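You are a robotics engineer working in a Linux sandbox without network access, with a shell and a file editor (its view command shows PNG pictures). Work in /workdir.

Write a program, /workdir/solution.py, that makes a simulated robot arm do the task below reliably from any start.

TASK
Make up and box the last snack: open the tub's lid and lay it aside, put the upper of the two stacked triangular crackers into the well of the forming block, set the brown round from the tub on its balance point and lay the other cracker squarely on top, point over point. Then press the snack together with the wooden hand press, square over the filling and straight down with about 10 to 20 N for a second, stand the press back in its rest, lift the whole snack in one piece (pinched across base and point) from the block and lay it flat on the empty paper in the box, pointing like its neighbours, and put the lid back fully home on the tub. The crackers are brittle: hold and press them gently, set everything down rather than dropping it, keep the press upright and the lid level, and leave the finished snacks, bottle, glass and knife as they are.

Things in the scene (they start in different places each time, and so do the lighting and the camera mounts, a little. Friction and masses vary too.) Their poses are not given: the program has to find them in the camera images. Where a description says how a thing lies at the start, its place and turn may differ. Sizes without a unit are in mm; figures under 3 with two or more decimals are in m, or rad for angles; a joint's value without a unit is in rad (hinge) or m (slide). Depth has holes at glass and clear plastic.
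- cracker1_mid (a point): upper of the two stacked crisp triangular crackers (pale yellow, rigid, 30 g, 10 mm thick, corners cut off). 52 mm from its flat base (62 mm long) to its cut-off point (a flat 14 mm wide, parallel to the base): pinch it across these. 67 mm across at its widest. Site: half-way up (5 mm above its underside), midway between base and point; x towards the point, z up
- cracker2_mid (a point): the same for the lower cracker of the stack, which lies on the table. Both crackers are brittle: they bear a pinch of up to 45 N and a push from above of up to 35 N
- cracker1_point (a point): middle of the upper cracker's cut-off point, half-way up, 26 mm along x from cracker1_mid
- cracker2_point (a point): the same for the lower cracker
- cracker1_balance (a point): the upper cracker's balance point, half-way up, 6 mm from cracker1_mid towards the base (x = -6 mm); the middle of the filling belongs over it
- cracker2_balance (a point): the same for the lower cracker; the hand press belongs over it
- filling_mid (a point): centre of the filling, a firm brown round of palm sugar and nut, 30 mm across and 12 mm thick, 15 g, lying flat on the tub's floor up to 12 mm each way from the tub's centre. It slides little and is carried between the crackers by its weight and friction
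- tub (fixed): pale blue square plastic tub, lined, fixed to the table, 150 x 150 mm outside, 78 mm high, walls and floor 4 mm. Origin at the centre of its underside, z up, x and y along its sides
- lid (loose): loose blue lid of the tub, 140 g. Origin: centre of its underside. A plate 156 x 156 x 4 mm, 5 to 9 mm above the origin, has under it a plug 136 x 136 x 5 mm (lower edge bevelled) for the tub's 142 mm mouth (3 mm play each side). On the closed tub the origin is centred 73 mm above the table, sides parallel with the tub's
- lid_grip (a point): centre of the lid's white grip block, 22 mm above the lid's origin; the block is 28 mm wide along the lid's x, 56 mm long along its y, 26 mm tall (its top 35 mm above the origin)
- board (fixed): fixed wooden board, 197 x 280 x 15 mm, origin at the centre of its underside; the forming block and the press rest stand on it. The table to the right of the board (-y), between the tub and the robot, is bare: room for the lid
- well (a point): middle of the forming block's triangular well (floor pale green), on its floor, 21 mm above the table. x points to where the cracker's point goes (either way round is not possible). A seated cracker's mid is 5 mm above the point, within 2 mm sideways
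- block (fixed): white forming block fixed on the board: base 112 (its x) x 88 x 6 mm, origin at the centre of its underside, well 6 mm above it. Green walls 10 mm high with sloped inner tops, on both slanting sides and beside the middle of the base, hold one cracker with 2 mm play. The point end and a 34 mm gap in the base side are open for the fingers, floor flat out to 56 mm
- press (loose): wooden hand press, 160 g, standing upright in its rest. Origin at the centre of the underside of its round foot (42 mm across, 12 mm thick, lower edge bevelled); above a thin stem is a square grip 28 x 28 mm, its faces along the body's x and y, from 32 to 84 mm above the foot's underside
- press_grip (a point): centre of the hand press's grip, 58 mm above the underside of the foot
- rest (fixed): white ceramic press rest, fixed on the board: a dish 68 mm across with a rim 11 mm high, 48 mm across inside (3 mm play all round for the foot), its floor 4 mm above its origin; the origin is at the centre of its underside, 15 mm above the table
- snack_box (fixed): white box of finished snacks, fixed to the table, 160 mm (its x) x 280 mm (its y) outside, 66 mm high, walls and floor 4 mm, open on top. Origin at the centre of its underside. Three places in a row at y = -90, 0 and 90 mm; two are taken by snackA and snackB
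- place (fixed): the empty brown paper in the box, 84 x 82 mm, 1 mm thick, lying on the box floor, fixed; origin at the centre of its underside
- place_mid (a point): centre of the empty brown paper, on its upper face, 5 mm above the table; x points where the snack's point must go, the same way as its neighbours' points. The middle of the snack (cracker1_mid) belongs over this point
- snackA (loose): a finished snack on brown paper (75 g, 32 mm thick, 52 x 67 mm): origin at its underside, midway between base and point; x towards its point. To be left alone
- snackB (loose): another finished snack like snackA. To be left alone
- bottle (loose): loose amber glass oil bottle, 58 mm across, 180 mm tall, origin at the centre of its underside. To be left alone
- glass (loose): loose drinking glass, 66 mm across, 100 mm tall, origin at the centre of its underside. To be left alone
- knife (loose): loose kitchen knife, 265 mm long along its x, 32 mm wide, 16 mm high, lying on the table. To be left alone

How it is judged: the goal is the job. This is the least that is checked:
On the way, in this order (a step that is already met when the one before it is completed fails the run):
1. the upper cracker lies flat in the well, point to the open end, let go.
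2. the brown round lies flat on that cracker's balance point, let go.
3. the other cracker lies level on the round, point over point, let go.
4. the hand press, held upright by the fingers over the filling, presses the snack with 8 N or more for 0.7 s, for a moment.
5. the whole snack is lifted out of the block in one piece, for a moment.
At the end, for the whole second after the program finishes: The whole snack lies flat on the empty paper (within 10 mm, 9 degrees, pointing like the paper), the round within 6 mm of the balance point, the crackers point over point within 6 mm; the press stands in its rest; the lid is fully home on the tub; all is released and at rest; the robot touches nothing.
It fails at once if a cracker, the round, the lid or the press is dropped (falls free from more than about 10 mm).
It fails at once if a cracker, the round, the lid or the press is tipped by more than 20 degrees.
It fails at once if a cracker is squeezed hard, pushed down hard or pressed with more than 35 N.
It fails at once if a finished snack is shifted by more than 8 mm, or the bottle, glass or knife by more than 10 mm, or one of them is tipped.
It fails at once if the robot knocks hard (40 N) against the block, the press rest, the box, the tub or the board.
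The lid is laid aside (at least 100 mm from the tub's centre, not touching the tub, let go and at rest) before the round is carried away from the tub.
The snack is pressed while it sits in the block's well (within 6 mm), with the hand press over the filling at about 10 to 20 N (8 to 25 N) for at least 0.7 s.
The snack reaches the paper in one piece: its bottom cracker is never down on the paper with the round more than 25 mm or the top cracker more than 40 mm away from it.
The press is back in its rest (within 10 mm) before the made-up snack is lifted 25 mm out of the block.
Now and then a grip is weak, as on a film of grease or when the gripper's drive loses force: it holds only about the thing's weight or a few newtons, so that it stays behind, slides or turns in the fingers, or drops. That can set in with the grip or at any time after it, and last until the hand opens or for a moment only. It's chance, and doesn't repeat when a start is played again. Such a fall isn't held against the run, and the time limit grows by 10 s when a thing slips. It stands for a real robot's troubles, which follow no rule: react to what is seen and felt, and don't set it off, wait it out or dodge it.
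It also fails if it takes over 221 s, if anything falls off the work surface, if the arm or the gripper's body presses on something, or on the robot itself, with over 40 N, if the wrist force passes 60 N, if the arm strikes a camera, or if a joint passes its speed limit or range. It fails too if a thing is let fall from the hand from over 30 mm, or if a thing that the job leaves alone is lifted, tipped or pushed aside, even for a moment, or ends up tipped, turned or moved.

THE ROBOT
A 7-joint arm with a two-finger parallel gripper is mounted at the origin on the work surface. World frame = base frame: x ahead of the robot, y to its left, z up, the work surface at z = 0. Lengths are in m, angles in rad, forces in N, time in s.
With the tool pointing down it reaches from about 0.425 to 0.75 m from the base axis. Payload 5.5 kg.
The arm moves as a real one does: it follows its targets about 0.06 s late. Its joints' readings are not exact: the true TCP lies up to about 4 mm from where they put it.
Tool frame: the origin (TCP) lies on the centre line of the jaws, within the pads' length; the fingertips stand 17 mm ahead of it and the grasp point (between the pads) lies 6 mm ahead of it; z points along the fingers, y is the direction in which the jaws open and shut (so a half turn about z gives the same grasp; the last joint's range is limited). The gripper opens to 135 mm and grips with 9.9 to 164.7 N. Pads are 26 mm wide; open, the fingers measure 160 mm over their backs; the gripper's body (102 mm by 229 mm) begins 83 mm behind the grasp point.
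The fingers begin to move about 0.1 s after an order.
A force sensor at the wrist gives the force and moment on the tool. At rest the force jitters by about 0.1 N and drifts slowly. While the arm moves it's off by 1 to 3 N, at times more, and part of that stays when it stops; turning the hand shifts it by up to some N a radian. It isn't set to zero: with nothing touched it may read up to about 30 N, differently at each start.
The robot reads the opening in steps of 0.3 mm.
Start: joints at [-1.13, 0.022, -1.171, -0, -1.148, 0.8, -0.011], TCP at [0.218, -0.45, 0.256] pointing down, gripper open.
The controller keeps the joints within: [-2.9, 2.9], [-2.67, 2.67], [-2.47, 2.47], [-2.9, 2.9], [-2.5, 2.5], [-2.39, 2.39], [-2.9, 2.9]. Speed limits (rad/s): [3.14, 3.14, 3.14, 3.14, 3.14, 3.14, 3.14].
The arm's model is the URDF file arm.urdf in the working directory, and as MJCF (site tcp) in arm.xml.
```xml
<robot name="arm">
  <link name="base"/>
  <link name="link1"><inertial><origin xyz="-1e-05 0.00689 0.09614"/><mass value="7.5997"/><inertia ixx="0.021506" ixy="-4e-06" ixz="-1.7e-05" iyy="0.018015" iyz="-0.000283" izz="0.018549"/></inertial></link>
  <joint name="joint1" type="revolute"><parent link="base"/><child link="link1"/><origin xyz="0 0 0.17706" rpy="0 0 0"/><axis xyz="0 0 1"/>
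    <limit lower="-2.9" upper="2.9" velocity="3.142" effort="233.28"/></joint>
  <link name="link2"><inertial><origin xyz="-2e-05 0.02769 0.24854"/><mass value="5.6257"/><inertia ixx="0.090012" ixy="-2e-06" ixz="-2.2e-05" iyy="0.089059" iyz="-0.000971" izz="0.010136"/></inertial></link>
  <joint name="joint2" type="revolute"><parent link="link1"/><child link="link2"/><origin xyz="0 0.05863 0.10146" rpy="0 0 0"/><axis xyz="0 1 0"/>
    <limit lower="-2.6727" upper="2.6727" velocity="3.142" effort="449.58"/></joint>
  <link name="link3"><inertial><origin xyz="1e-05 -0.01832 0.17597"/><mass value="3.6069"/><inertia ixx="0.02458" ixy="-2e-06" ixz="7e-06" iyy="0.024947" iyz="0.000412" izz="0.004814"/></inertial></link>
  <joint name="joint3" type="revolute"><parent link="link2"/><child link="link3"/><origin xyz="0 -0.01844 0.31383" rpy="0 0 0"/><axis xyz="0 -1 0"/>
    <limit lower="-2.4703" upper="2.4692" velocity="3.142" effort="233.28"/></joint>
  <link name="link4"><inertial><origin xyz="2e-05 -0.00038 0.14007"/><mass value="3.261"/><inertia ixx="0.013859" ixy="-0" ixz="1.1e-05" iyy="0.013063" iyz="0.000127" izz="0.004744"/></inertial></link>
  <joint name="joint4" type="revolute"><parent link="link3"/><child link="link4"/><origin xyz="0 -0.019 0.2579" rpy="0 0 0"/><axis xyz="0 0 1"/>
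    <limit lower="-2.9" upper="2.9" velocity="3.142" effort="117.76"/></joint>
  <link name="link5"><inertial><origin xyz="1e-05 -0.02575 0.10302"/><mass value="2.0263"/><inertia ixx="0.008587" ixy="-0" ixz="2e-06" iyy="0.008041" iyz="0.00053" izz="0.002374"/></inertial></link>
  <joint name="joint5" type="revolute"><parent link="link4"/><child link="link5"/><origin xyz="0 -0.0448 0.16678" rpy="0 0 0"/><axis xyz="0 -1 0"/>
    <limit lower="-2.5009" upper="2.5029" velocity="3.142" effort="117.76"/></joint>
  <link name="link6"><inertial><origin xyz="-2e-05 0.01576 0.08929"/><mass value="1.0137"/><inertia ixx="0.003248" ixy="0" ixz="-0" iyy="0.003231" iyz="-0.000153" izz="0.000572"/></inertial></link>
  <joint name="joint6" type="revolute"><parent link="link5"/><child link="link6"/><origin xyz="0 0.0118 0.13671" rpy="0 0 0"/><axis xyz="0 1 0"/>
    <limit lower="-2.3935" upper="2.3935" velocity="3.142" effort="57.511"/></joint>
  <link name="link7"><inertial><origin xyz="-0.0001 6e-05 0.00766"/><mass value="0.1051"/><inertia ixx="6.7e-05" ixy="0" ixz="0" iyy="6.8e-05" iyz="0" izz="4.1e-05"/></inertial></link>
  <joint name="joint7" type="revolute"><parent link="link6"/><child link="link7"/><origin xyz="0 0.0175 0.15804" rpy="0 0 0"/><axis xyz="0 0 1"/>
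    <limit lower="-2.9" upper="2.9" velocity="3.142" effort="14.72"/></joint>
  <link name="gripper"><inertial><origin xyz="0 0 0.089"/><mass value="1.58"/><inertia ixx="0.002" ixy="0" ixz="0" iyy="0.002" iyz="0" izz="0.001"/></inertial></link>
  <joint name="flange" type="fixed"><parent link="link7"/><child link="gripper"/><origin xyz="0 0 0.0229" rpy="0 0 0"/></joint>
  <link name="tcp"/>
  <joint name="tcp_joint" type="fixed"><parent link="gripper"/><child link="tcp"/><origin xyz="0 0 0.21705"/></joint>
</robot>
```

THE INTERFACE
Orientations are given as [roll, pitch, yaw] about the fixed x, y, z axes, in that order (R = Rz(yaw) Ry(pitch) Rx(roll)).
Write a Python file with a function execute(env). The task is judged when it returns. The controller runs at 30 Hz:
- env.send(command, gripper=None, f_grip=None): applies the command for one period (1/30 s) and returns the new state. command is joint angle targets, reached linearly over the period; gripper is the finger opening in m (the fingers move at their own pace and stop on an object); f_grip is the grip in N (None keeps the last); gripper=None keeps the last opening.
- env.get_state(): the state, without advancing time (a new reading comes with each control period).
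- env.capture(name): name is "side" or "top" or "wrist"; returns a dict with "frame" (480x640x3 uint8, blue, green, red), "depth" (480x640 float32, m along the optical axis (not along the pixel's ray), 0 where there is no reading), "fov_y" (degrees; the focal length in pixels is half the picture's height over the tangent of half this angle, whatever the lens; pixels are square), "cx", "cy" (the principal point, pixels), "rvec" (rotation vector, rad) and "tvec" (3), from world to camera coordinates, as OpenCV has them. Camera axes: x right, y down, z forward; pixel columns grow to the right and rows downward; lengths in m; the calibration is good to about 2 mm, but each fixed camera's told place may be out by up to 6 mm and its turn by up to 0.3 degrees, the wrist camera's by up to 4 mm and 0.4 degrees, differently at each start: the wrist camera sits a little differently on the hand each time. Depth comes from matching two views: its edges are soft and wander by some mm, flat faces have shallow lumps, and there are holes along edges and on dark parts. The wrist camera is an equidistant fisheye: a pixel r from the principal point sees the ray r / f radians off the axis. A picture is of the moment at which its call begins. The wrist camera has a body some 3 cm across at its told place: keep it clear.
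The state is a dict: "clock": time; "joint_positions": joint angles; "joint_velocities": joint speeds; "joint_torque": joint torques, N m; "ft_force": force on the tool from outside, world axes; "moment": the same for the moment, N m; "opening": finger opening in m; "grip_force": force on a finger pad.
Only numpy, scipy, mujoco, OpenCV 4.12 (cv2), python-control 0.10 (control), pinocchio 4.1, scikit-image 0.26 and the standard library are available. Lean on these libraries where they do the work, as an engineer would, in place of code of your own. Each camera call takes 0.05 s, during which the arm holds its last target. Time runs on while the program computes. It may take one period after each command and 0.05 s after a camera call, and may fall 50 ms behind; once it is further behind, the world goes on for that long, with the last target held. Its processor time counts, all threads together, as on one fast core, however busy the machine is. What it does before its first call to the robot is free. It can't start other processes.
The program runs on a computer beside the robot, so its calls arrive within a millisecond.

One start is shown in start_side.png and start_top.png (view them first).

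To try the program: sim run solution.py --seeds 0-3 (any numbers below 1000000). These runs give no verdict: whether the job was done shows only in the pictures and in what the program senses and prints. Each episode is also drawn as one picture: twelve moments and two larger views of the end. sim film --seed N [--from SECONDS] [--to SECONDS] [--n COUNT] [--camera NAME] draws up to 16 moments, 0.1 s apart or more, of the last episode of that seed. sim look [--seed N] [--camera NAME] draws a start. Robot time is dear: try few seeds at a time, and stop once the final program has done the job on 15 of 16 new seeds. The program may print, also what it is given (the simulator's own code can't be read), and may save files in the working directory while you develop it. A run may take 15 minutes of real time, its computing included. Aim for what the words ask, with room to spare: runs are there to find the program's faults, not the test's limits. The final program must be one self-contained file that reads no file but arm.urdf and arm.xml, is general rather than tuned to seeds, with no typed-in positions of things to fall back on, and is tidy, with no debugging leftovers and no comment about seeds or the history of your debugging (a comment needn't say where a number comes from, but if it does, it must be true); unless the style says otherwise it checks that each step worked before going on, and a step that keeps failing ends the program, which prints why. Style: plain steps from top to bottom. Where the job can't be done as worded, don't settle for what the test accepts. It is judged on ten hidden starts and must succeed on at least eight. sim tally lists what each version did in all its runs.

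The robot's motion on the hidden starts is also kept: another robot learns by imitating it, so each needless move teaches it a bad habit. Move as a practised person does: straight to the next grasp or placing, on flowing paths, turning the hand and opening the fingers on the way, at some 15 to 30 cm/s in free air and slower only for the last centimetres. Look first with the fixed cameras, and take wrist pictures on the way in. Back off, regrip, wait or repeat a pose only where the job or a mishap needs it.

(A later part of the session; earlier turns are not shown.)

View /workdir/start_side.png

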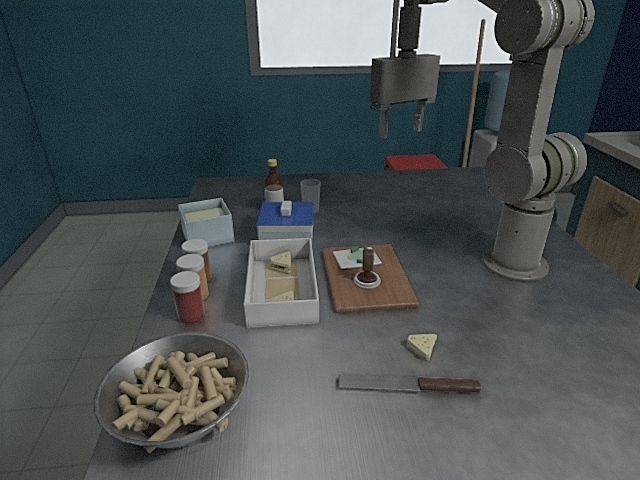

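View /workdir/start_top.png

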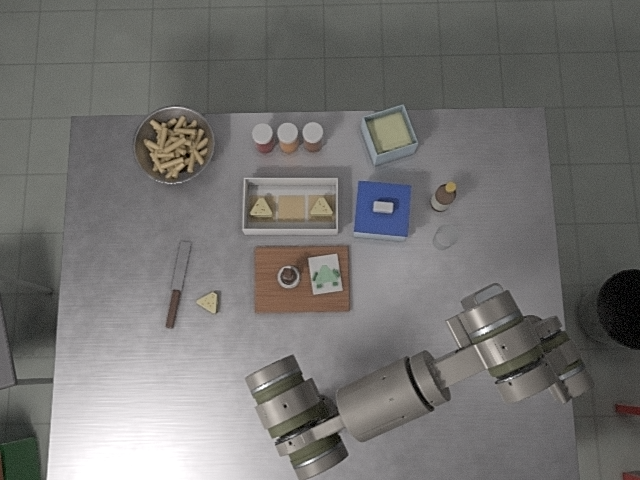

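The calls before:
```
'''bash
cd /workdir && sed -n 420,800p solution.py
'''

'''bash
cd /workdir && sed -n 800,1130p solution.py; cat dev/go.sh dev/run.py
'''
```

```text
    box = locate("box", PAPER_TOP, yellow,
                 [(rectangle(0.12, 0.28), 0)] + [(PAPER + place, 1) for place in PLACES], np.pi, *reach)
    box = at_height(fit_edges(top, [PAPER + place for place in PLACES], box, 0.004, lambda s: s.yellow,
                              level=0.02)[0], PAPER_TOP)
    spot = grid((-0.012, -0.012), (0.012, 0.012), 0.003)
    empty, *taken = sorted(PLACES, key=lambda place: heights(box, spot + place))
    paper = np.r_[on(box, empty), box[2:]]
    flanks = np.concatenate([spot * 0.6 + place + [0, y] for place in taken for y in (-0.022, 0.022)])
    snack_tops = raised(box, SNACK.height)
    if heights(snack_tops, flanks + [0.018, 0]) > heights(snack_tops, flanks - [0.018, 0]):
        paper[3] = wrap(paper[3] + np.pi)

    def on_open_table(xy):
        return np.all([np.any(abs(turned(xy - pose[:2], -pose[3])) > half, axis=-1)
                       for pose, half in ((box, (0.1, 0.16)), (board, (0.1, 0.14)))], axis=0)

    stack = locate("stack of crackers", 0.017, lambda s: yellow(s) * ~(s.z > 0.045),
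                   [(circle(0.1), 0), (TRIANGLE * 1.05 - BALANCE, 1)], 2 * np.pi / 3, *reach,
                   allowed=on_open_table)

    def silhouette(view, yaw):
        """How well the whole stack, pointing this way, fits what a camera sees."""
        z = 2 * CRACKER.height
        foot = turned((view.origin[:2] - stack[:2]) * z / view.origin[2], -yaw)
        outline = cv2.convexHull(np.float32(np.vstack([TRIANGLE, TRIANGLE + foot])))[:, 0]
        return match(view, z, lambda s: (s.yellow - 0.03) / 0.17, [(circle(0.1) + foot / 2, 0), (outline, 1)],
                     yaw + np.radians([-4, 0, 4]), on(np.r_[stack[:3], yaw], -BALANCE), 0.015, 0.0015)

    # The corners look much alike from afar. In doubt the point is taken to be the one nearest the
    # well's direction; the wrist camera has the last word.
    options = [[silhouette(view, stack[3] + k * 2 * np.pi / 3) for view in (top, side)] for k in (-1, 0, 1)]
    stack = min(options, key=lambda fits: fits[0][0] + fits[1][0]
                + 0.008 * abs(wrap(fits[0][1][3] - block[3])))[0][1]
    return SimpleNamespace(lid=lid, board=board, block=block, press=at_height(rest, PRESS_TOP), box=box,
                           paper=paper, snacks=[np.r_[on(box, place), snack_tops[2:]] for place in taken], stack=stack)


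class Relief:
    """How high things stand on the table. Whatever no camera can see through counts as solid,
    which takes in the glass and the bottle."""
    LOW, HIGH, STEP = np.array([0.0, -0.7]), np.array([0.95, 0.7]), 0.006
    BODY = rectangle(0.126, 0.253)                       # seen from above, with room to spare
    CAMERA = rectangle(0.06, 0.06) + [0.093, 0.005]

    def __init__(self, views, scene):
        self.xy = grid(self.LOW, self.HIGH, self.STEP)
        seen = np.zeros(self.xy.shape[:2], np.float32)
        solid = np.ones(seen.shape, bool)
        for z in np.arange(0.015, 0.2, 0.015):
            for view in views:
                solid &= ~view.sees_past(with_z(self.xy, z))
            seen[solid] = z + 0.012
        self.seen = cv2.morphologyEx(seen, cv2.MORPH_OPEN, np.ones((2, 2)))
        self.loose = {}
        self.place_fixtures(scene, np.zeros(4))
        self.note(LID, scene.lid)
        self.note(PRESS, scene.press)

    def place_fixtures(self, scene, bias):
        """Draw the fixed things twice: as they are, and filled up, for travelling over them."""
        def draw(heights, *shapes):
            for pose, polygon, height in shapes:
                heights[self._cover(on(pose + bias, polygon))] = height
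            return heights

        self.hollow = draw(self.seen.copy(), (scene.board, rectangle(0.197, 0.28), 0.015),
                           (scene.block, BLOCK, BLOCK_TOP), (scene.press, circle(0.068), 0.026),
                           (scene.lid, rectangle(0.15, 0.15), TUB_TOP), (scene.lid, rectangle(0.134, 0.134), TUB_FLOOR),
                           (scene.box, rectangle(0.16, 0.28), BOX_TOP), (scene.box, rectangle(0.144, 0.264), 0.004),
                           *[(snack, circle(0.07), snack[2]) for snack in scene.snacks])
        self.filled = draw(self.hollow.copy(), (scene.board, rectangle(0.2, 0.285), BLOCK_TOP + CRACKER.height),
                           (scene.lid, rectangle(0.155, 0.155), TUB_TOP), (scene.box, rectangle(0.165, 0.285), BOX_TOP))

    def _cover(self, points):
        """The cells within the convex hull of the points."""
        corners = cv2.convexHull(np.int32(np.round((points - self.LOW) / self.STEP)))
        x, y, width, height = cv2.boundingRect(corners)
        rows, columns = np.nonzero(cv2.fillConvexPoly(np.zeros((height, width), np.uint8), corners - [x, y], 1))
        return np.clip(rows + y, 0, self.seen.shape[0] - 1), np.clip(columns + x, 0, self.seen.shape[1] - 1)

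    def note(self, thing, pose):
        """Record where a loose thing stands now (None: in the hand)."""
        self.loose[thing.name] = heights = np.zeros_like(self.seen)
        if pose is not None:
            heights[self._cover(on(pose, rectangle(2 * thing.radius, 2 * thing.radius)))] = pose[2] + thing.knob

    def highest(self, points):
        cells = self._cover(points)
        return max(heights[cells].max() for heights in (self.filled, *self.loose.values()))

    def hand_floor(self, hand):
        """Fingertip height at which the gripper's body or the camera would touch something."""
        return max(self.highest(on(hand, self.BODY)) - BODY_RISE, self.highest(on(hand, self.CAMERA)) - CAMERA_RISE)

    def finger_floor(self, hand, gap, margin):
        """Height of the fixed things under the open fingers, or within `margin` of them."""
        finger = rectangle(0.022 + 2 * margin, 0.009 + 2 * margin)
        return max(self.hollow[self._cover(on(hand, finger + [0, side * (gap / 2 + 0.006)]))].max() for side in (-1, 1))

    def room_for_lid(self, tub):
        """A bare place for the lid: near the tub, on the robot's side, and with a low way there."""
        distance = np.linalg.norm(self.xy - tub[:2], axis=-1)
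        out = np.linalg.norm(self.xy, axis=-1)
        middle = int(0.12 / self.STEP)
        options = []
        for turn in (0.0, -0.3, 0.3):
            corners = np.int32(np.round(turned(LID.face, tub[3] + turn) / self.STEP)) + middle
            shape = cv2.fillConvexPoly(np.zeros((2 * middle + 1,) * 2, np.uint8), corners, 1)
            free = 1 - cv2.dilate(np.uint8(self.filled > 0), shape)
            room = cv2.distanceTransform(free, cv2.DIST_L2, 3) * self.STEP
            cost = distance + 0.1 * abs(turn) + 10 * np.maximum(0.03 - room, 0) + 0.5 * np.maximum(0.425 - out, 0)
            usable = np.flatnonzero((room >= 0.015) & (out > 0.33) & (out < np.hypot(*tub[:2])))
            for cell in usable[np.argsort(cost.flat[usable])[:400:5]]:
                pose = np.r_[self.xy.reshape(-1, 2)[cell], LID.height, tub[3] + turn]
                if self.hand_floor(pose + [0, 0, 0, np.pi / 2]) < pose[2] + LID.tips + 0.01:
                    way = self.highest(np.vstack([on(end, rectangle(0.18, 0.18)) for end in (tub, pose)]))
                    options.append((cost.flat[cell] + 1.5 * way, pose))
        if not options:
            raise Failed("there is no room to lay the lid aside")
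        return min(options, key=lambda option: option[0])[1]


# ----------------------------------------------------------------------------------- the arm

class Arm:
    """Moves the hand. An aim runs along straight legs and the hand follows its moving average,
    so one leg flows into the next and the hand stops only when told to settle."""
    SMOOTHING = np.convolve(np.ones(8) / 8, np.ones(5) / 5)
    WRIST_LIMIT = 2.86

    def __init__(self, env):
        self.env = env
        self.model = mujoco.MjModel.from_xml_path("arm.xml")
        self.data = mujoco.MjData(self.model)
        self.state = env.get_state()
        self.joints = np.array(self.state["joint_positions"])
        self.aim = self.pose()
        self.aims = deque([self.aim] * len(self.SMOOTHING), maxlen=len(self.SMOOTHING))
        self.pushes = deque([self.state["ft_force"][2]] * 13, maxlen=13)
        self.trim = np.zeros(7)          # added to the solved joints; fades as the hand moves on
        self.untouched = 0.0             # upward force reading just before the last touch
        self.gap = self.grip = self.held_width = None
        self.grip_wavered = False        # since the last picture
        self.mount_error = np.zeros(3)

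    def frame(self, joints=None):
        """Position of the fingertips and the tool's axes."""
        self.data.qpos[:] = self.state["joint_positions"] if joints is None else joints
        mujoco.mj_kinematics(self.model, self.data)
        axes = self.data.site("tcp").xmat.reshape(3, 3).copy()
        return self.data.site("tcp").xpos + FINGERTIP * axes[:, 2], axes

    def pose(self):
        """Where the hand is. Its yaw counts on past a half turn, as the last joint does."""
        tips, axes = self.frame()
        joints = self.state["joint_positions"]
        wound = np.pi + joints[0] - joints[6]
        return np.r_[tips, wound + wrap(np.arctan2(axes[1, 0], axes[0, 0]) - wound)]

    def can_turn_to(self, pose):
        return abs(np.pi + np.arctan2(pose[1], pose[0]) - pose[3]) < self.WRIST_LIMIT - 0.03

    def _solve(self, pose):
        """Joint angles for a pose. Joint 4 stays straight and joint 6 unfolds with the reach."""
        c, s = np.cos(pose[3]), np.sin(pose[3])
        wanted = np.array([[c, s, 0], [s, -c, 0], [0, 0, -1]])
        out = np.clip((np.hypot(*pose[:2]) - 0.5) / 0.3, 0, 1)
        joints, free = self.joints.copy(), [0, 1, 2, 4, 6]
        joints[3], joints[5] = 0, 0.8 + 0.65 * out * out * (3 - 2 * out)
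        jacobian = np.zeros((6, 7))
        for _ in range(10):
            tips, axes = self.frame(joints)
            error = np.r_[pose[:3] - tips, np.cross(axes.T, wanted.T).sum(axis=0) / 2]
            if abs(error).max() < 1e-5:
                return joints
            mujoco.mj_comPos(self.model, self.data)
            mujoco.mj_jac(self.model, self.data, jacobian[:3], jacobian[3:], tips, self.model.site_bodyid[0])
            joints[free] += np.linalg.lstsq(jacobian[:, free], error, rcond=None)[0]
        raise Failed("the place is out of reach")

    def target(self):
        return self.SMOOTHING @ np.array(self.aims)

    def step(self, aim=None):
        """One control period. Raises a Mishap when the held thing leaves the fingers."""
        before, pinch = self.target(), self.state["grip_force"]
        self.aim = self.aim if aim is None else aim
        self.aims.append(self.aim)
        self.joints = self._solve(self.target())
        self.trim *= np.exp(-np.linalg.norm(self.target()[:3] - before[:3]) / 0.02)
        command = np.clip(self.joints + self.trim, -self.WRIST_LIMIT, self.WRIST_LIMIT)
        self.state = self.env.send(command, self.gap, self.grip)
        self.pushes.append(self.state["ft_force"][2])
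        if self.held_width:
            self.grip_wavered |= abs(self.state["grip_force"] - pinch) > 0.2 * self.grip
            if self.state["opening"] < self.held_width - 0.006:
                self.held_width = None
                raise Mishap("it slipped out of the fingers")

    def grip_is_weak(self):
        return bool(self.held_width) and self.state["grip_force"] < 0.4 * self.grip

    def halt(self):
        """Stay exactly where the joints are, so that a force already there neither grows nor goes."""
        self.aim = self.pose()
        self.aims.extend([self.aim] * len(self.aims))
        self.trim = self.state["joint_positions"] - self._solve(self.aim)
        self.step()

    def leg(self, pose, speed):
        time = max(np.linalg.norm(pose[:3] - self.aim[:3]) / speed, abs(pose[3] - self.aim[3]) / TURN_SPEED)
        return np.linspace(self.aim, pose, max(1, round(time / PERIOD)) + 1)[1:]

    def go(self, pose, speed):
        for aim in self.leg(pose, speed):
            self.step(aim)

    def settle(self):
        self.feel([self.aim] * len(self.aims), np.inf)

    def feel(self, aims, force, floor=-np.inf):
        """Follow the aims, but stop if the upward force jumps by more than `force` or the
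        fingertips get down to `floor`. Returns whether it stopped."""
        for aim in aims:
            self.step(aim)
            self.untouched = np.median(list(self.pushes)[:7])
            if self.pushes[-1] - self.untouched > force or self.pose()[2] < floor:
                self.halt()
                return True
        return False

    def lower(self, pose, early, late, force):
        """Go down to the pose until something is touched, at most `early` above or `late` below it."""
        def down_to(above, speed):
            return self.leg(at_height(pose, min(pose[2] + above, self.aim[2])), speed)

        for above, speed in ((0.012, LOOK_SPEED), (0.0025, LAST_SPEED)):
            for aim in down_to(early + above, speed):
                if not self.grip_wavered and self.feel([aim], 7):
                    return
        if self.grip_wavered:            # the thing may have slid down since it was last seen
            self.halt()
            if self.feel(down_to(0.002, 2 * TOUCH_SPEED), 4):
                return
        if not self.feel(down_to(-late - 0.004, TOUCH_SPEED), force, floor=pose[2] - late):
            self.halt()

    def close(self, thing):
        self.gap, self.grip = thing.width - 0.018, thing.grip
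        openings = deque(maxlen=3)
        for count in range(45):
            self.step()
            openings.append(self.state["opening"])
            if count > 5 and np.ptp(openings) < 0.0005:
                break
        if not -0.004 < openings[-1] - thing.width < 0.006:
            raise Mishap(f"the fingers closed to {openings[-1] * 1e3:.0f} mm")
        self.held_width = openings[-1]

    def open(self, gap):
        self.gap, self.held_width = gap, None
        for _ in range(30):
            if self.state["opening"] > gap - 0.004:
                break
            self.step()

    def look(self):
        """A wrist picture."""
        tips, axes = self.frame()
        opening, self.grip_wavered = self.state["opening"], False

        def is_finger(points):
            x, y, z = np.moveaxis((points - tips) @ axes, -1, 0)
            return (abs(x) < 0.018) & (abs(abs(y) - opening / 2 - 0.008) < 0.008) & (z < 0.002)

        return View(self.env.capture("wrist"), True, axes @ self.mount_error, is_finger)


# ---------------------------------------------------------------------- picking and placing

class Robot:
    """Finds, carries and sets down things, and checks the outcome."""

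    def __init__(self, env):
        self.arm = arm = Arm(env)
        top, side, wrist = View(env.capture("top")), View(env.capture("side")), arm.look()
        arm.mount_error = wrist_mount_error(wrist, *arm.frame(), arm.state["opening"])
        self.scene = survey(top, side)
        self.relief = Relief([top, side, wrist], self.scene)
        self.bias = np.zeros(4)      # from the top camera's places to the wrist camera's
        self.held = None             # the thing in the hand
        self.in_hand = None          # its pose in the hand's frame
        self.leave = 0.0             # how far to rise straight up before going anywhere
        self.first_seen = {}         # by name, the pose each thing was first taken from

    def say(self, text):
        print(f"{self.arm.state['clock']:5.1f} s  {text}")

    def learn_bias(self, from_top, from_wrist):
        self.bias[:2] = from_wrist[:2] - from_top[:2]
        self.relief.place_fixtures(self.scene, self.bias)

    def rise(self):
        """Leave straight upwards, gently at first because the joints do not all break loose at once.
        If the grip goes weak on the way, the thing is set back down and gripped anew."""
        arm = self.arm
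        for _ in range(TRIES):
            if not self.leave:
                return
            start, height, self.leave = arm.aim, self.leave, 0.0
            for dz, speed in ((0.004, 0.02), (height, NEAR_SPEED)):
                for aim in arm.leg(raised(start, dz), speed):
                    if not arm.grip_is_weak():
                        arm.step(aim)
            if arm.grip_is_weak():
                self.say(f"the grip on the {self.held.name} is weak")
                arm.halt()
                arm.feel([*arm.leg(start, LAST_SPEED), *[start] * 9], 4)
                self.regrip()

    def travel(self, goal, gap=None):
        """Go to the goal on a string drawn taut over whatever stands between."""
        arm, held = self.arm, self.held
        self.rise()
        size = held.radius if held else 0.015
        fingers = max(arm.state["opening"], gap or 0) / 2 + 0.013
        outline = rectangle(2 * size + 0.024, 2 * max(size, fingers) + 0.024)
        clearance = held.height + held.tips + max(0.022, held.slack + 0.004) if held else 0.022
        path = np.linspace(arm.aim, goal, int(apart(arm.aim, goal) / 0.012) + 2)
        needed = [max(self.relief.highest(on(p, outline)) + clearance, self.relief.hand_floor(p) + 0.01)
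                  for p in path]
        path[:, 2] = np.maximum(needed, path[:, 2])
        speed = NEAR_SPEED if held is PRESS else FREE_SPEED
        if path[0, 2] > arm.aim[2] + 0.002:
            arm.go(path[0], min(speed, 0.21))
        arm.gap = gap or arm.gap
        i = 0
        while i < len(path) - 1:
            climbs = (path[i + 1:, 2] - path[i, 2]) / np.arange(1, len(path) - i)
            i += 1 + np.flatnonzero(climbs > climbs.max() - 1e-6)[-1]
            arm.go(path[i], speed)
        if path[-1, 2] > goal[2] + 0.002:
            arm.go(goal, NEAR_SPEED)

    def come_in(self, hand, above, gap=None):
        """Travel to above the hand's pose and take a wrist picture on the way down."""
        self.travel(raised(hand, above + 0.024), gap)
        self.arm.go(raised(hand, above), LOOK_SPEED)
        return self.arm.look()

    def grasp_for(self, thing, pose, goal, careful=False):
        """The hand's pose for gripping, turned as little as the wrist and the neighbours allow.
        With `careful` the thing may lie anywhere, so the fingers are kept off the walls as well."""
        spacing = min(thing.symmetry, np.pi) or np.pi / 12
        turn = wrap(goal[3] - pose[3], thing.symmetry) if thing.symmetry > np.pi / 2 else 0
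        options = []
        for yaw in (pose[3] + np.pi / 2) % spacing + np.arange(-spacing, 2.5 * np.pi, spacing):
            for off_centre in (0, -0.006, 0.006) if careful and thing is ROUND else (0,):
                hand = np.r_[pose[:2] + turned([off_centre, 0], yaw), pose[2] + thing.tips, yaw]
                if not self.arm.can_turn_to(hand):
                    continue
                floors = [self.relief.hand_floor(hand)]
                if careful:
                    floors += [self.relief.finger_floor(hand, thing.gap, margin) for margin in (0, 0.004, 0.008)]
                crowded = np.sum(np.maximum(np.array(floors) - hand[2], 0))
                roundabout = not self.arm.can_turn_to(np.r_[goal[:3], yaw + turn])
                options.append((abs(yaw - self.arm.aim[3]) + 60 * crowded + 50 * abs(off_centre) + 5 * roundabout, hand))
        return min(options, key=lambda option: option[0])[1]

    def note_in_hand(self, pose):
        hand = self.arm.pose()
        self.in_hand = np.r_[turned(pose[:2] - hand[:2], -hand[3]), pose[2:] - hand[2:]]
        skew = wrap(self.in_hand[3], np.pi / 2)
        if abs(skew) < 0.12:             # flat sides lie flat on the pads
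            self.in_hand[3] -= skew

    def held_pose(self):
        hand = self.arm.pose()
        return np.r_[on(hand, self.in_hand[:2]), hand[2:] + self.in_hand[2:]]

    def hand_for(self, goal):
```

```text
    def hand_for(self, goal):
        """The hand's pose that puts the held thing at the goal."""
        now, symmetry = self.arm.aim[3], self.held.symmetry
        if symmetry > np.pi / 2:
            yaws = now + wrap(goal[3] - self.in_hand[3] - now, symmetry) + symmetry * np.array([0, -1, 1])
        else:
            yaws = now + np.array([0, -0.4, 0.4, -0.8, 0.8])
        for yaw in yaws:
            hand = np.r_[goal[:2] - turned(self.in_hand[:2], yaw), goal[2] - self.in_hand[2], yaw]
            if self.arm.can_turn_to(hand):
                return hand
        raise Failed(f"the wrist cannot turn the {self.held.name} far enough")

    def pick(self, thing, guess, goal, found=None):
        """Take the thing from about the guessed pose. `found` is the sighting of one that got away."""
        arm, careful = self.arm, found is not None
        hand = self.grasp_for(thing, guess, goal, careful)
        walls = self.relief.highest(on(hand, rectangle(0.05, thing.gap + 0.05))) - hand[2]
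        view = self.come_in(hand, max(thing.summit + 0.04, (walls + 0.012) * careful), thing.gap)
        seen = find(view, thing, guess, same_turn=False) or found
        if seen is None:
            raise Mishap("it is not where it was expected")
        self.first_seen.setdefault(thing.name, seen.pose)
        hand = self.grasp_for(thing, seen.pose, goal, careful)
        if seen.tilt > 0.08:             # reach down to the lower of the two sides to be pinched
            hand[2] -= abs(seen.slope @ turned([0, thing.width / 2], hand[3]))
        if careful or abs(hand[3] - arm.aim[3]) > 0.7:
            arm.go(at_height(hand, arm.aim[2]), NEAR_SPEED)
        clear = hand[2] + thing.summit + 0.012
        if careful:
            clear = max(clear, self.relief.finger_floor(hand, thing.gap, 0.005) + 0.015)
        arm.go(at_height(hand, min(clear, arm.aim[2])), LOOK_SPEED)
        self.take(thing, seen.pose, hand, careful)

    def take(self, thing, pose, hand, careful=False):
        """Lower the open fingers round the thing and close them."""
        arm = self.arm
        self.leave = thing.summit + 0.022
        if not careful:
            arm.go(at_height(hand, min(hand[2] + 0.01, arm.aim[2])), LOOK_SPEED)
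        if arm.feel([*arm.leg(hand, 2.5 * TOUCH_SPEED if careful else LAST_SPEED), *[hand] * 9], 6):
            if arm.pose()[2] > hand[2] + thing.slack - 0.003:
                arm.go(raised(arm.aim, 0.01), LAST_SPEED)
                raise Mishap("a finger came down on something")
            arm.go(raised(arm.aim, 0.001), LAST_SPEED)
        arm.close(thing)
        self.held = thing
        self.note_in_hand(pose)
        self.in_hand[1] = 0
        self.relief.note(thing, None)

    def regrip(self):
        """Let go of the held thing where it stands and take it again."""
        thing, pose = self.held, self.held_pose()
        pose = self.let_go(pose).pose
        self.take(thing, pose, self.grasp_for(thing, pose, pose))

    def bring(self, goal, refine=None, force=3.0):
        """Carry the held thing to the goal and lower it until it touches. On the way in, a picture
        shows how it sits in the fingers and, through `refine`, where exactly the goal is."""
        arm, thing = self.arm, self.held
        for _ in range(3):
            view = self.come_in(self.hand_for(goal), max(0.03, thing.slack + 0.004))
            expected = self.held_pose()
            seen = find(view, thing, expected)
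            if seen:
                self.note_in_hand(seen.pose)
                if thing is SNACK and not is_whole(view, seen.pose):
                    raise Mishap("its lower cracker is gone")
            goal = refine(view) if refine else goal
            hand = self.hand_for(goal)
            askew = np.sin(seen.tilt) * thing.radius if seen else 0.015
            under_tips = (0 if thing.knob else thing.height) - self.in_hand[2]
            arm.lower(hand, askew if askew > 0.002 else 0, np.clip(under_tips - 0.0008, 0.001, 0.003), force)
            self.leave = thing.summit + 0.022
            if arm.pose()[2] < hand[2] + askew + 0.003:
                break
            self.say(f"the {thing.name} touched too soon")
            self.leave = 0.015
        return goal

    def let_go(self, goal):
        """Open the fingers and return what a picture shows of the thing."""
        thing, self.held = self.held, None
        self.leave = thing.summit + 0.022
        self.arm.open(thing.gap)
        view = self.arm.look()
        seen = find(view, thing, goal)
        if seen is None:
            raise Mishap("it is not to be seen where it was set down")
        self.relief.note(thing, seen.pose)
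        return seen

    def search(self, thing, places, others=()):
        """Open the hand and look for a thing that got away, first from where the hand is and then
        from above the given places. `others` are the poses of things that look like it."""
        arm = self.arm
        self.held, self.leave = None, 0.0
        arm.open(max(thing.gap, arm.state["opening"] + 0.008))
        vantages = [(None, 0, 0.1)] + [(place, height, reach) for height, reach in ((0.16, 0.12), (0.25, 0.25))
                                       for place in places]
        for place, height, reach in vantages:
            if place is not None:
                arm.go(at_height(arm.aim, max(arm.aim[2], 0.16)), NEAR_SPEED)
                xy = place[:2] - turned([0.08, 0], arm.aim[3])       # the camera over the place
                xy *= np.clip(np.hypot(*xy), 0.35, 0.64) / np.hypot(*xy)
                bearing = np.arctan2(xy[1], xy[0])
                self.travel(np.r_[xy, height, np.clip(arm.aim[3], bearing + 0.35, bearing + 5.9)], gap=0.12)
            arm.settle()
            view = arm.look()
            middle = np.r_[(places[0] if place is None else place)[:2], thing.height + 0.035, places[0][3]]
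            for seen in find_all(view, thing, middle, reach, rise=0.06):
                if all(apart(seen.pose, other) > 0.02 or abs(seen.pose[2] - other[2]) > 0.005 for other in others):
                    self.relief.note(thing, seen.pose)
                    return seen
        raise Failed(f"the {thing.name} got away and does not lie flat anywhere in sight")

    def whereabouts(self, last_seen):
        """Where to look for the thing after a mishap."""
        return self.held_pose() if self.held else np.r_[self.arm.pose()[:3], last_seen[3]]

    def move(self, thing, guess, goal, within, refine=None, others=()):
        """Move a thing to the goal, see that it lies there flat and `within` (m, rad) of it, and
        return its pose. `guess` is a pose, or the Sighting of a thing that got away. After a mishap
        it is looked for and taken again."""
        def lies_right(seen):
            turn = wrap(seen.pose[3] - goal[3], thing.symmetry) if thing.symmetry > np.pi / 2 else 0
            return (apart(seen.pose, goal) < within[0] and abs(turn) < within[1]
                    and abs(seen.pose[2] - goal[2]) < 0.003 and seen.tilt < (0.12 if thing is PRESS else 0.07))

        seen = guess if isinstance(guess, Sighting) else None
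        origin = guess = seen.pose if seen else guess
        for attempt in range(TRIES + 1):
            if seen and lies_right(seen):
                return seen.pose
            if attempt == TRIES:
                raise Failed(f"the {thing.name} could not be put in its place in {TRIES} tries")
            try:
                if self.held is None:
                    self.pick(thing, guess, goal, seen)
                goal = self.bring(goal, refine)
                seen = self.let_go(goal)
            except Mishap as mishap:
                self.say(f"the {thing.name}: {mishap}")
                if thing is SNACK:
                    raise
                seen = self.search(thing, [self.whereabouts(guess), origin, goal], others)
            guess = seen.pose

    def push(self):
        """Keep up a downward push of 10 to 20 N for a second; returns the force."""
        arm = self.arm
        lowest, lasted = arm.aim[2] - 0.005, 0.0
        for _ in range(round(8 / PERIOD)):
            force = np.mean(list(arm.pushes)[-2:]) - arm.untouched
            if 10.5 < force < 21 or (lasted and 9.5 < force < 22):
                if lasted:
                    arm.step()
                else:
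                    arm.halt()
                lasted += PERIOD
                if lasted > 0.9:             # the push lasts a little longer, until the arm lifts
                    return force
            elif arm.grip_is_weak() or arm.aim[2] < lowest:
                self.say("the press slides in the fingers")
                self.regrip()
                lowest, lasted = arm.aim[2] - 0.005, 0.0
            else:
                lasted = 0.0
                arm.step(raised(arm.aim, np.sign(force - 15) * 0.004 * PERIOD))
        raise Mishap("the force would not stay at 10 to 20 N")


# ----------------------------------------------------------------------------------- the job

def like_the_round(robot):
    """The press, whose brown foot and top could be taken for the round."""
    press = robot.scene.press + robot.bias
    return [press, raised(press, 0.012 - PRESS.height)]


def like_a_cracker(robot, *crackers):
    """The finished snacks and the given crackers, which are not to be taken for a lost one."""
    return [snack + robot.bias for snack in robot.scene.snacks] + list(crackers)


def open_tub(robot):
    """Returns the lid's pose on the closed tub, and where it lies now."""
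    scene = robot.scene
    lid = robot.move(LID, scene.lid, robot.relief.room_for_lid(scene.lid), within=(0.012, 0.2))
    home = robot.first_seen[LID.name]
    robot.learn_bias(scene.lid, home)
    robot.say("the lid is laid aside")
    return home, lid


def seat_cracker(robot, cracker, other):
    scene = robot.scene

    def seat(view=None):
        block = scene.block + robot.bias
        if view:
            fitted, share = fit_edges(view, [BLOCK], block, 0.009, lambda s: -s.red, side=0.006)
            if share > 0.25:
                block = fitted
                robot.learn_bias(scene.block, block)
        return raised(block, CRACKER.height)

    base = robot.move(CRACKER, cracker, seat(), within=(0.004, 0.15), refine=seat,
                      others=like_a_cracker(robot, other))
    robot.say("the first cracker is in the well")
    return base


def add_filling(robot, filling, base):
    balance = np.r_[on(base, BALANCE), base[2] + ROUND.height, base[3]]
    filling = robot.move(ROUND, filling, balance, within=(0.003, np.inf), others=like_the_round(robot))
    robot.say("the round is on its balance point")
    return filling


def add_top(robot, cracker, base, filling):
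    goal = at_height(base, filling[2] + CRACKER.height)
    snack = robot.move(CRACKER, cracker, goal, within=(0.003, 0.08), others=like_a_cracker(robot, base))
    robot.say("the second cracker is on top")
    return snack


def press_snack(robot, snack, filling):
    over = np.r_[filling[:2], snack[2] + PRESS.height, snack[3]]
    press, found = robot.scene.press + robot.bias, None
    for _ in range(TRIES):
        try:
            robot.pick(PRESS, press, over, found)
            robot.bring(over, force=14)
            robot.say(f"pressed with {robot.push():.0f} N")
            break
        except Mishap as mishap:
            robot.say(f"the press: {mishap}")
            found = robot.search(PRESS, [robot.whereabouts(press)])
            press = found.pose
    else:
        raise Failed(f"the snack could not be pressed in {TRIES} tries")
    robot.move(PRESS, over, robot.first_seen[PRESS.name], within=(0.005, np.inf))
    robot.say("the press is back in its rest")


def box_snack(robot, snack, spare):
    def paper(view=None):
        pose = robot.scene.paper + robot.bias
        if view:
            fitted, share = fit_edges(view, [PAPER], pose, 0.006, lambda s: s.yellow)
            if share > 0.15:
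                pose[:3] = fitted[:3]
        return raised(pose, SNACK.height)

    well = snack
    for _ in range(TRIES):
        try:
            robot.move(SNACK, snack, paper(), within=(0.006, 0.1), refine=paper)
            robot.say("the snack is in the box")
            return
        except Mishap:
            snack = recover_snack(robot, well, spare)
    raise Failed(f"the snack could not be brought to the box in {TRIES} tries")


def recover_snack(robot, well, spare):
    """Find the snack after a mishap. If it came apart, lay its upper cracker at the `spare` place
    and make it up again."""
    places = [robot.whereabouts(well), well]
    if robot.arm.held_width:
        robot.held, upper = CRACKER, well
    else:
        upper = robot.search(SNACK, places, like_a_cracker(robot))
        if is_whole(upper.view, upper.pose):
            return upper
    robot.say("the snack came apart")
    upper = robot.move(CRACKER, upper, spare, within=(0.01, 0.3), others=like_a_cracker(robot))
    base = seat_cracker(robot, robot.search(CRACKER, places, like_a_cracker(robot, upper)), upper)
    filling = add_filling(robot, robot.search(ROUND, [base] + places, like_the_round(robot)), base)
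    snack = add_top(robot, upper, base, filling)
    press_snack(robot, snack, filling)
    return snack


def close_tub(robot, lid, home):
    robot.move(LID, lid, home, within=(0.005, 0.06))
    robot.say("the lid is home")


def make_snack(robot):
    home, lid = open_tub(robot)
    upper = robot.scene.stack + robot.bias
    base = seat_cracker(robot, upper, other=raised(upper, -CRACKER.height))
    filling = add_filling(robot, at_height(home, TUB_FLOOR + ROUND.height), base)
    lower = raised(robot.first_seen[CRACKER.name], -CRACKER.height)
    snack = add_top(robot, lower, base, filling)
    press_snack(robot, snack, filling)
    box_snack(robot, snack, spare=lower)
    close_tub(robot, lid, home)


def execute(env):
    try:
        robot = Robot(env)
        make_snack(robot)
        robot.rise()
        robot.arm.settle()
    except (Failed, Mishap) as reason:
        print(f"Stopped: {reason}.")
#!/bin/bash
sim run ${2:-dev/run.py} --seeds $1 > data/last.txt; cat data/last.txt >> data/all.txt
grep -v -E 'DBG (pick|bring|placed|block|paper)|printed|drawn|laid aside|in the well|balance point|is on top|in its rest|in the box' data/last.txt | cut -c1-190
import sys,os,pickle,time,builtins
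sys.path.insert(0,'/workdir')
import solution
class Log:
    def __init__(s,env): s.env=env;s.steps=[];s.caps=[]
    def get_state(s): return s.env.get_state()
    def send(s,q,gripper=None,f_grip=None):
        st=s.env.send(q,gripper,f_grip);s.steps.append((q,gripper,f_grip,st));return st
    def capture(s,n):
        st=s.env.get_state();c=s.env.capture(n);s.caps.append((n,st,c));return c
def execute(env):
    L=Log(env)
    try: solution.execute(L)
    finally:
        name='/workdir/data/run_%d_%d.pkl'%(time.time()%1e6,os.getpid());print(name)
        import cv2,numpy as np
        for n,st,c in L.caps: c['frame']=cv2.imencode('.jpg',c['frame'],[1,98,cv2.IMWRITE_JPEG_SAMPLING_FACTOR,cv2.IMWRITE_JPEG_SAMPLING_FACTOR_444])[1];c['depth']=np.uint16(np.clip(c['depth'],0,3.2)*2e4)
        pickle.dump((L.steps,L.caps),open(name,'wb'))
```

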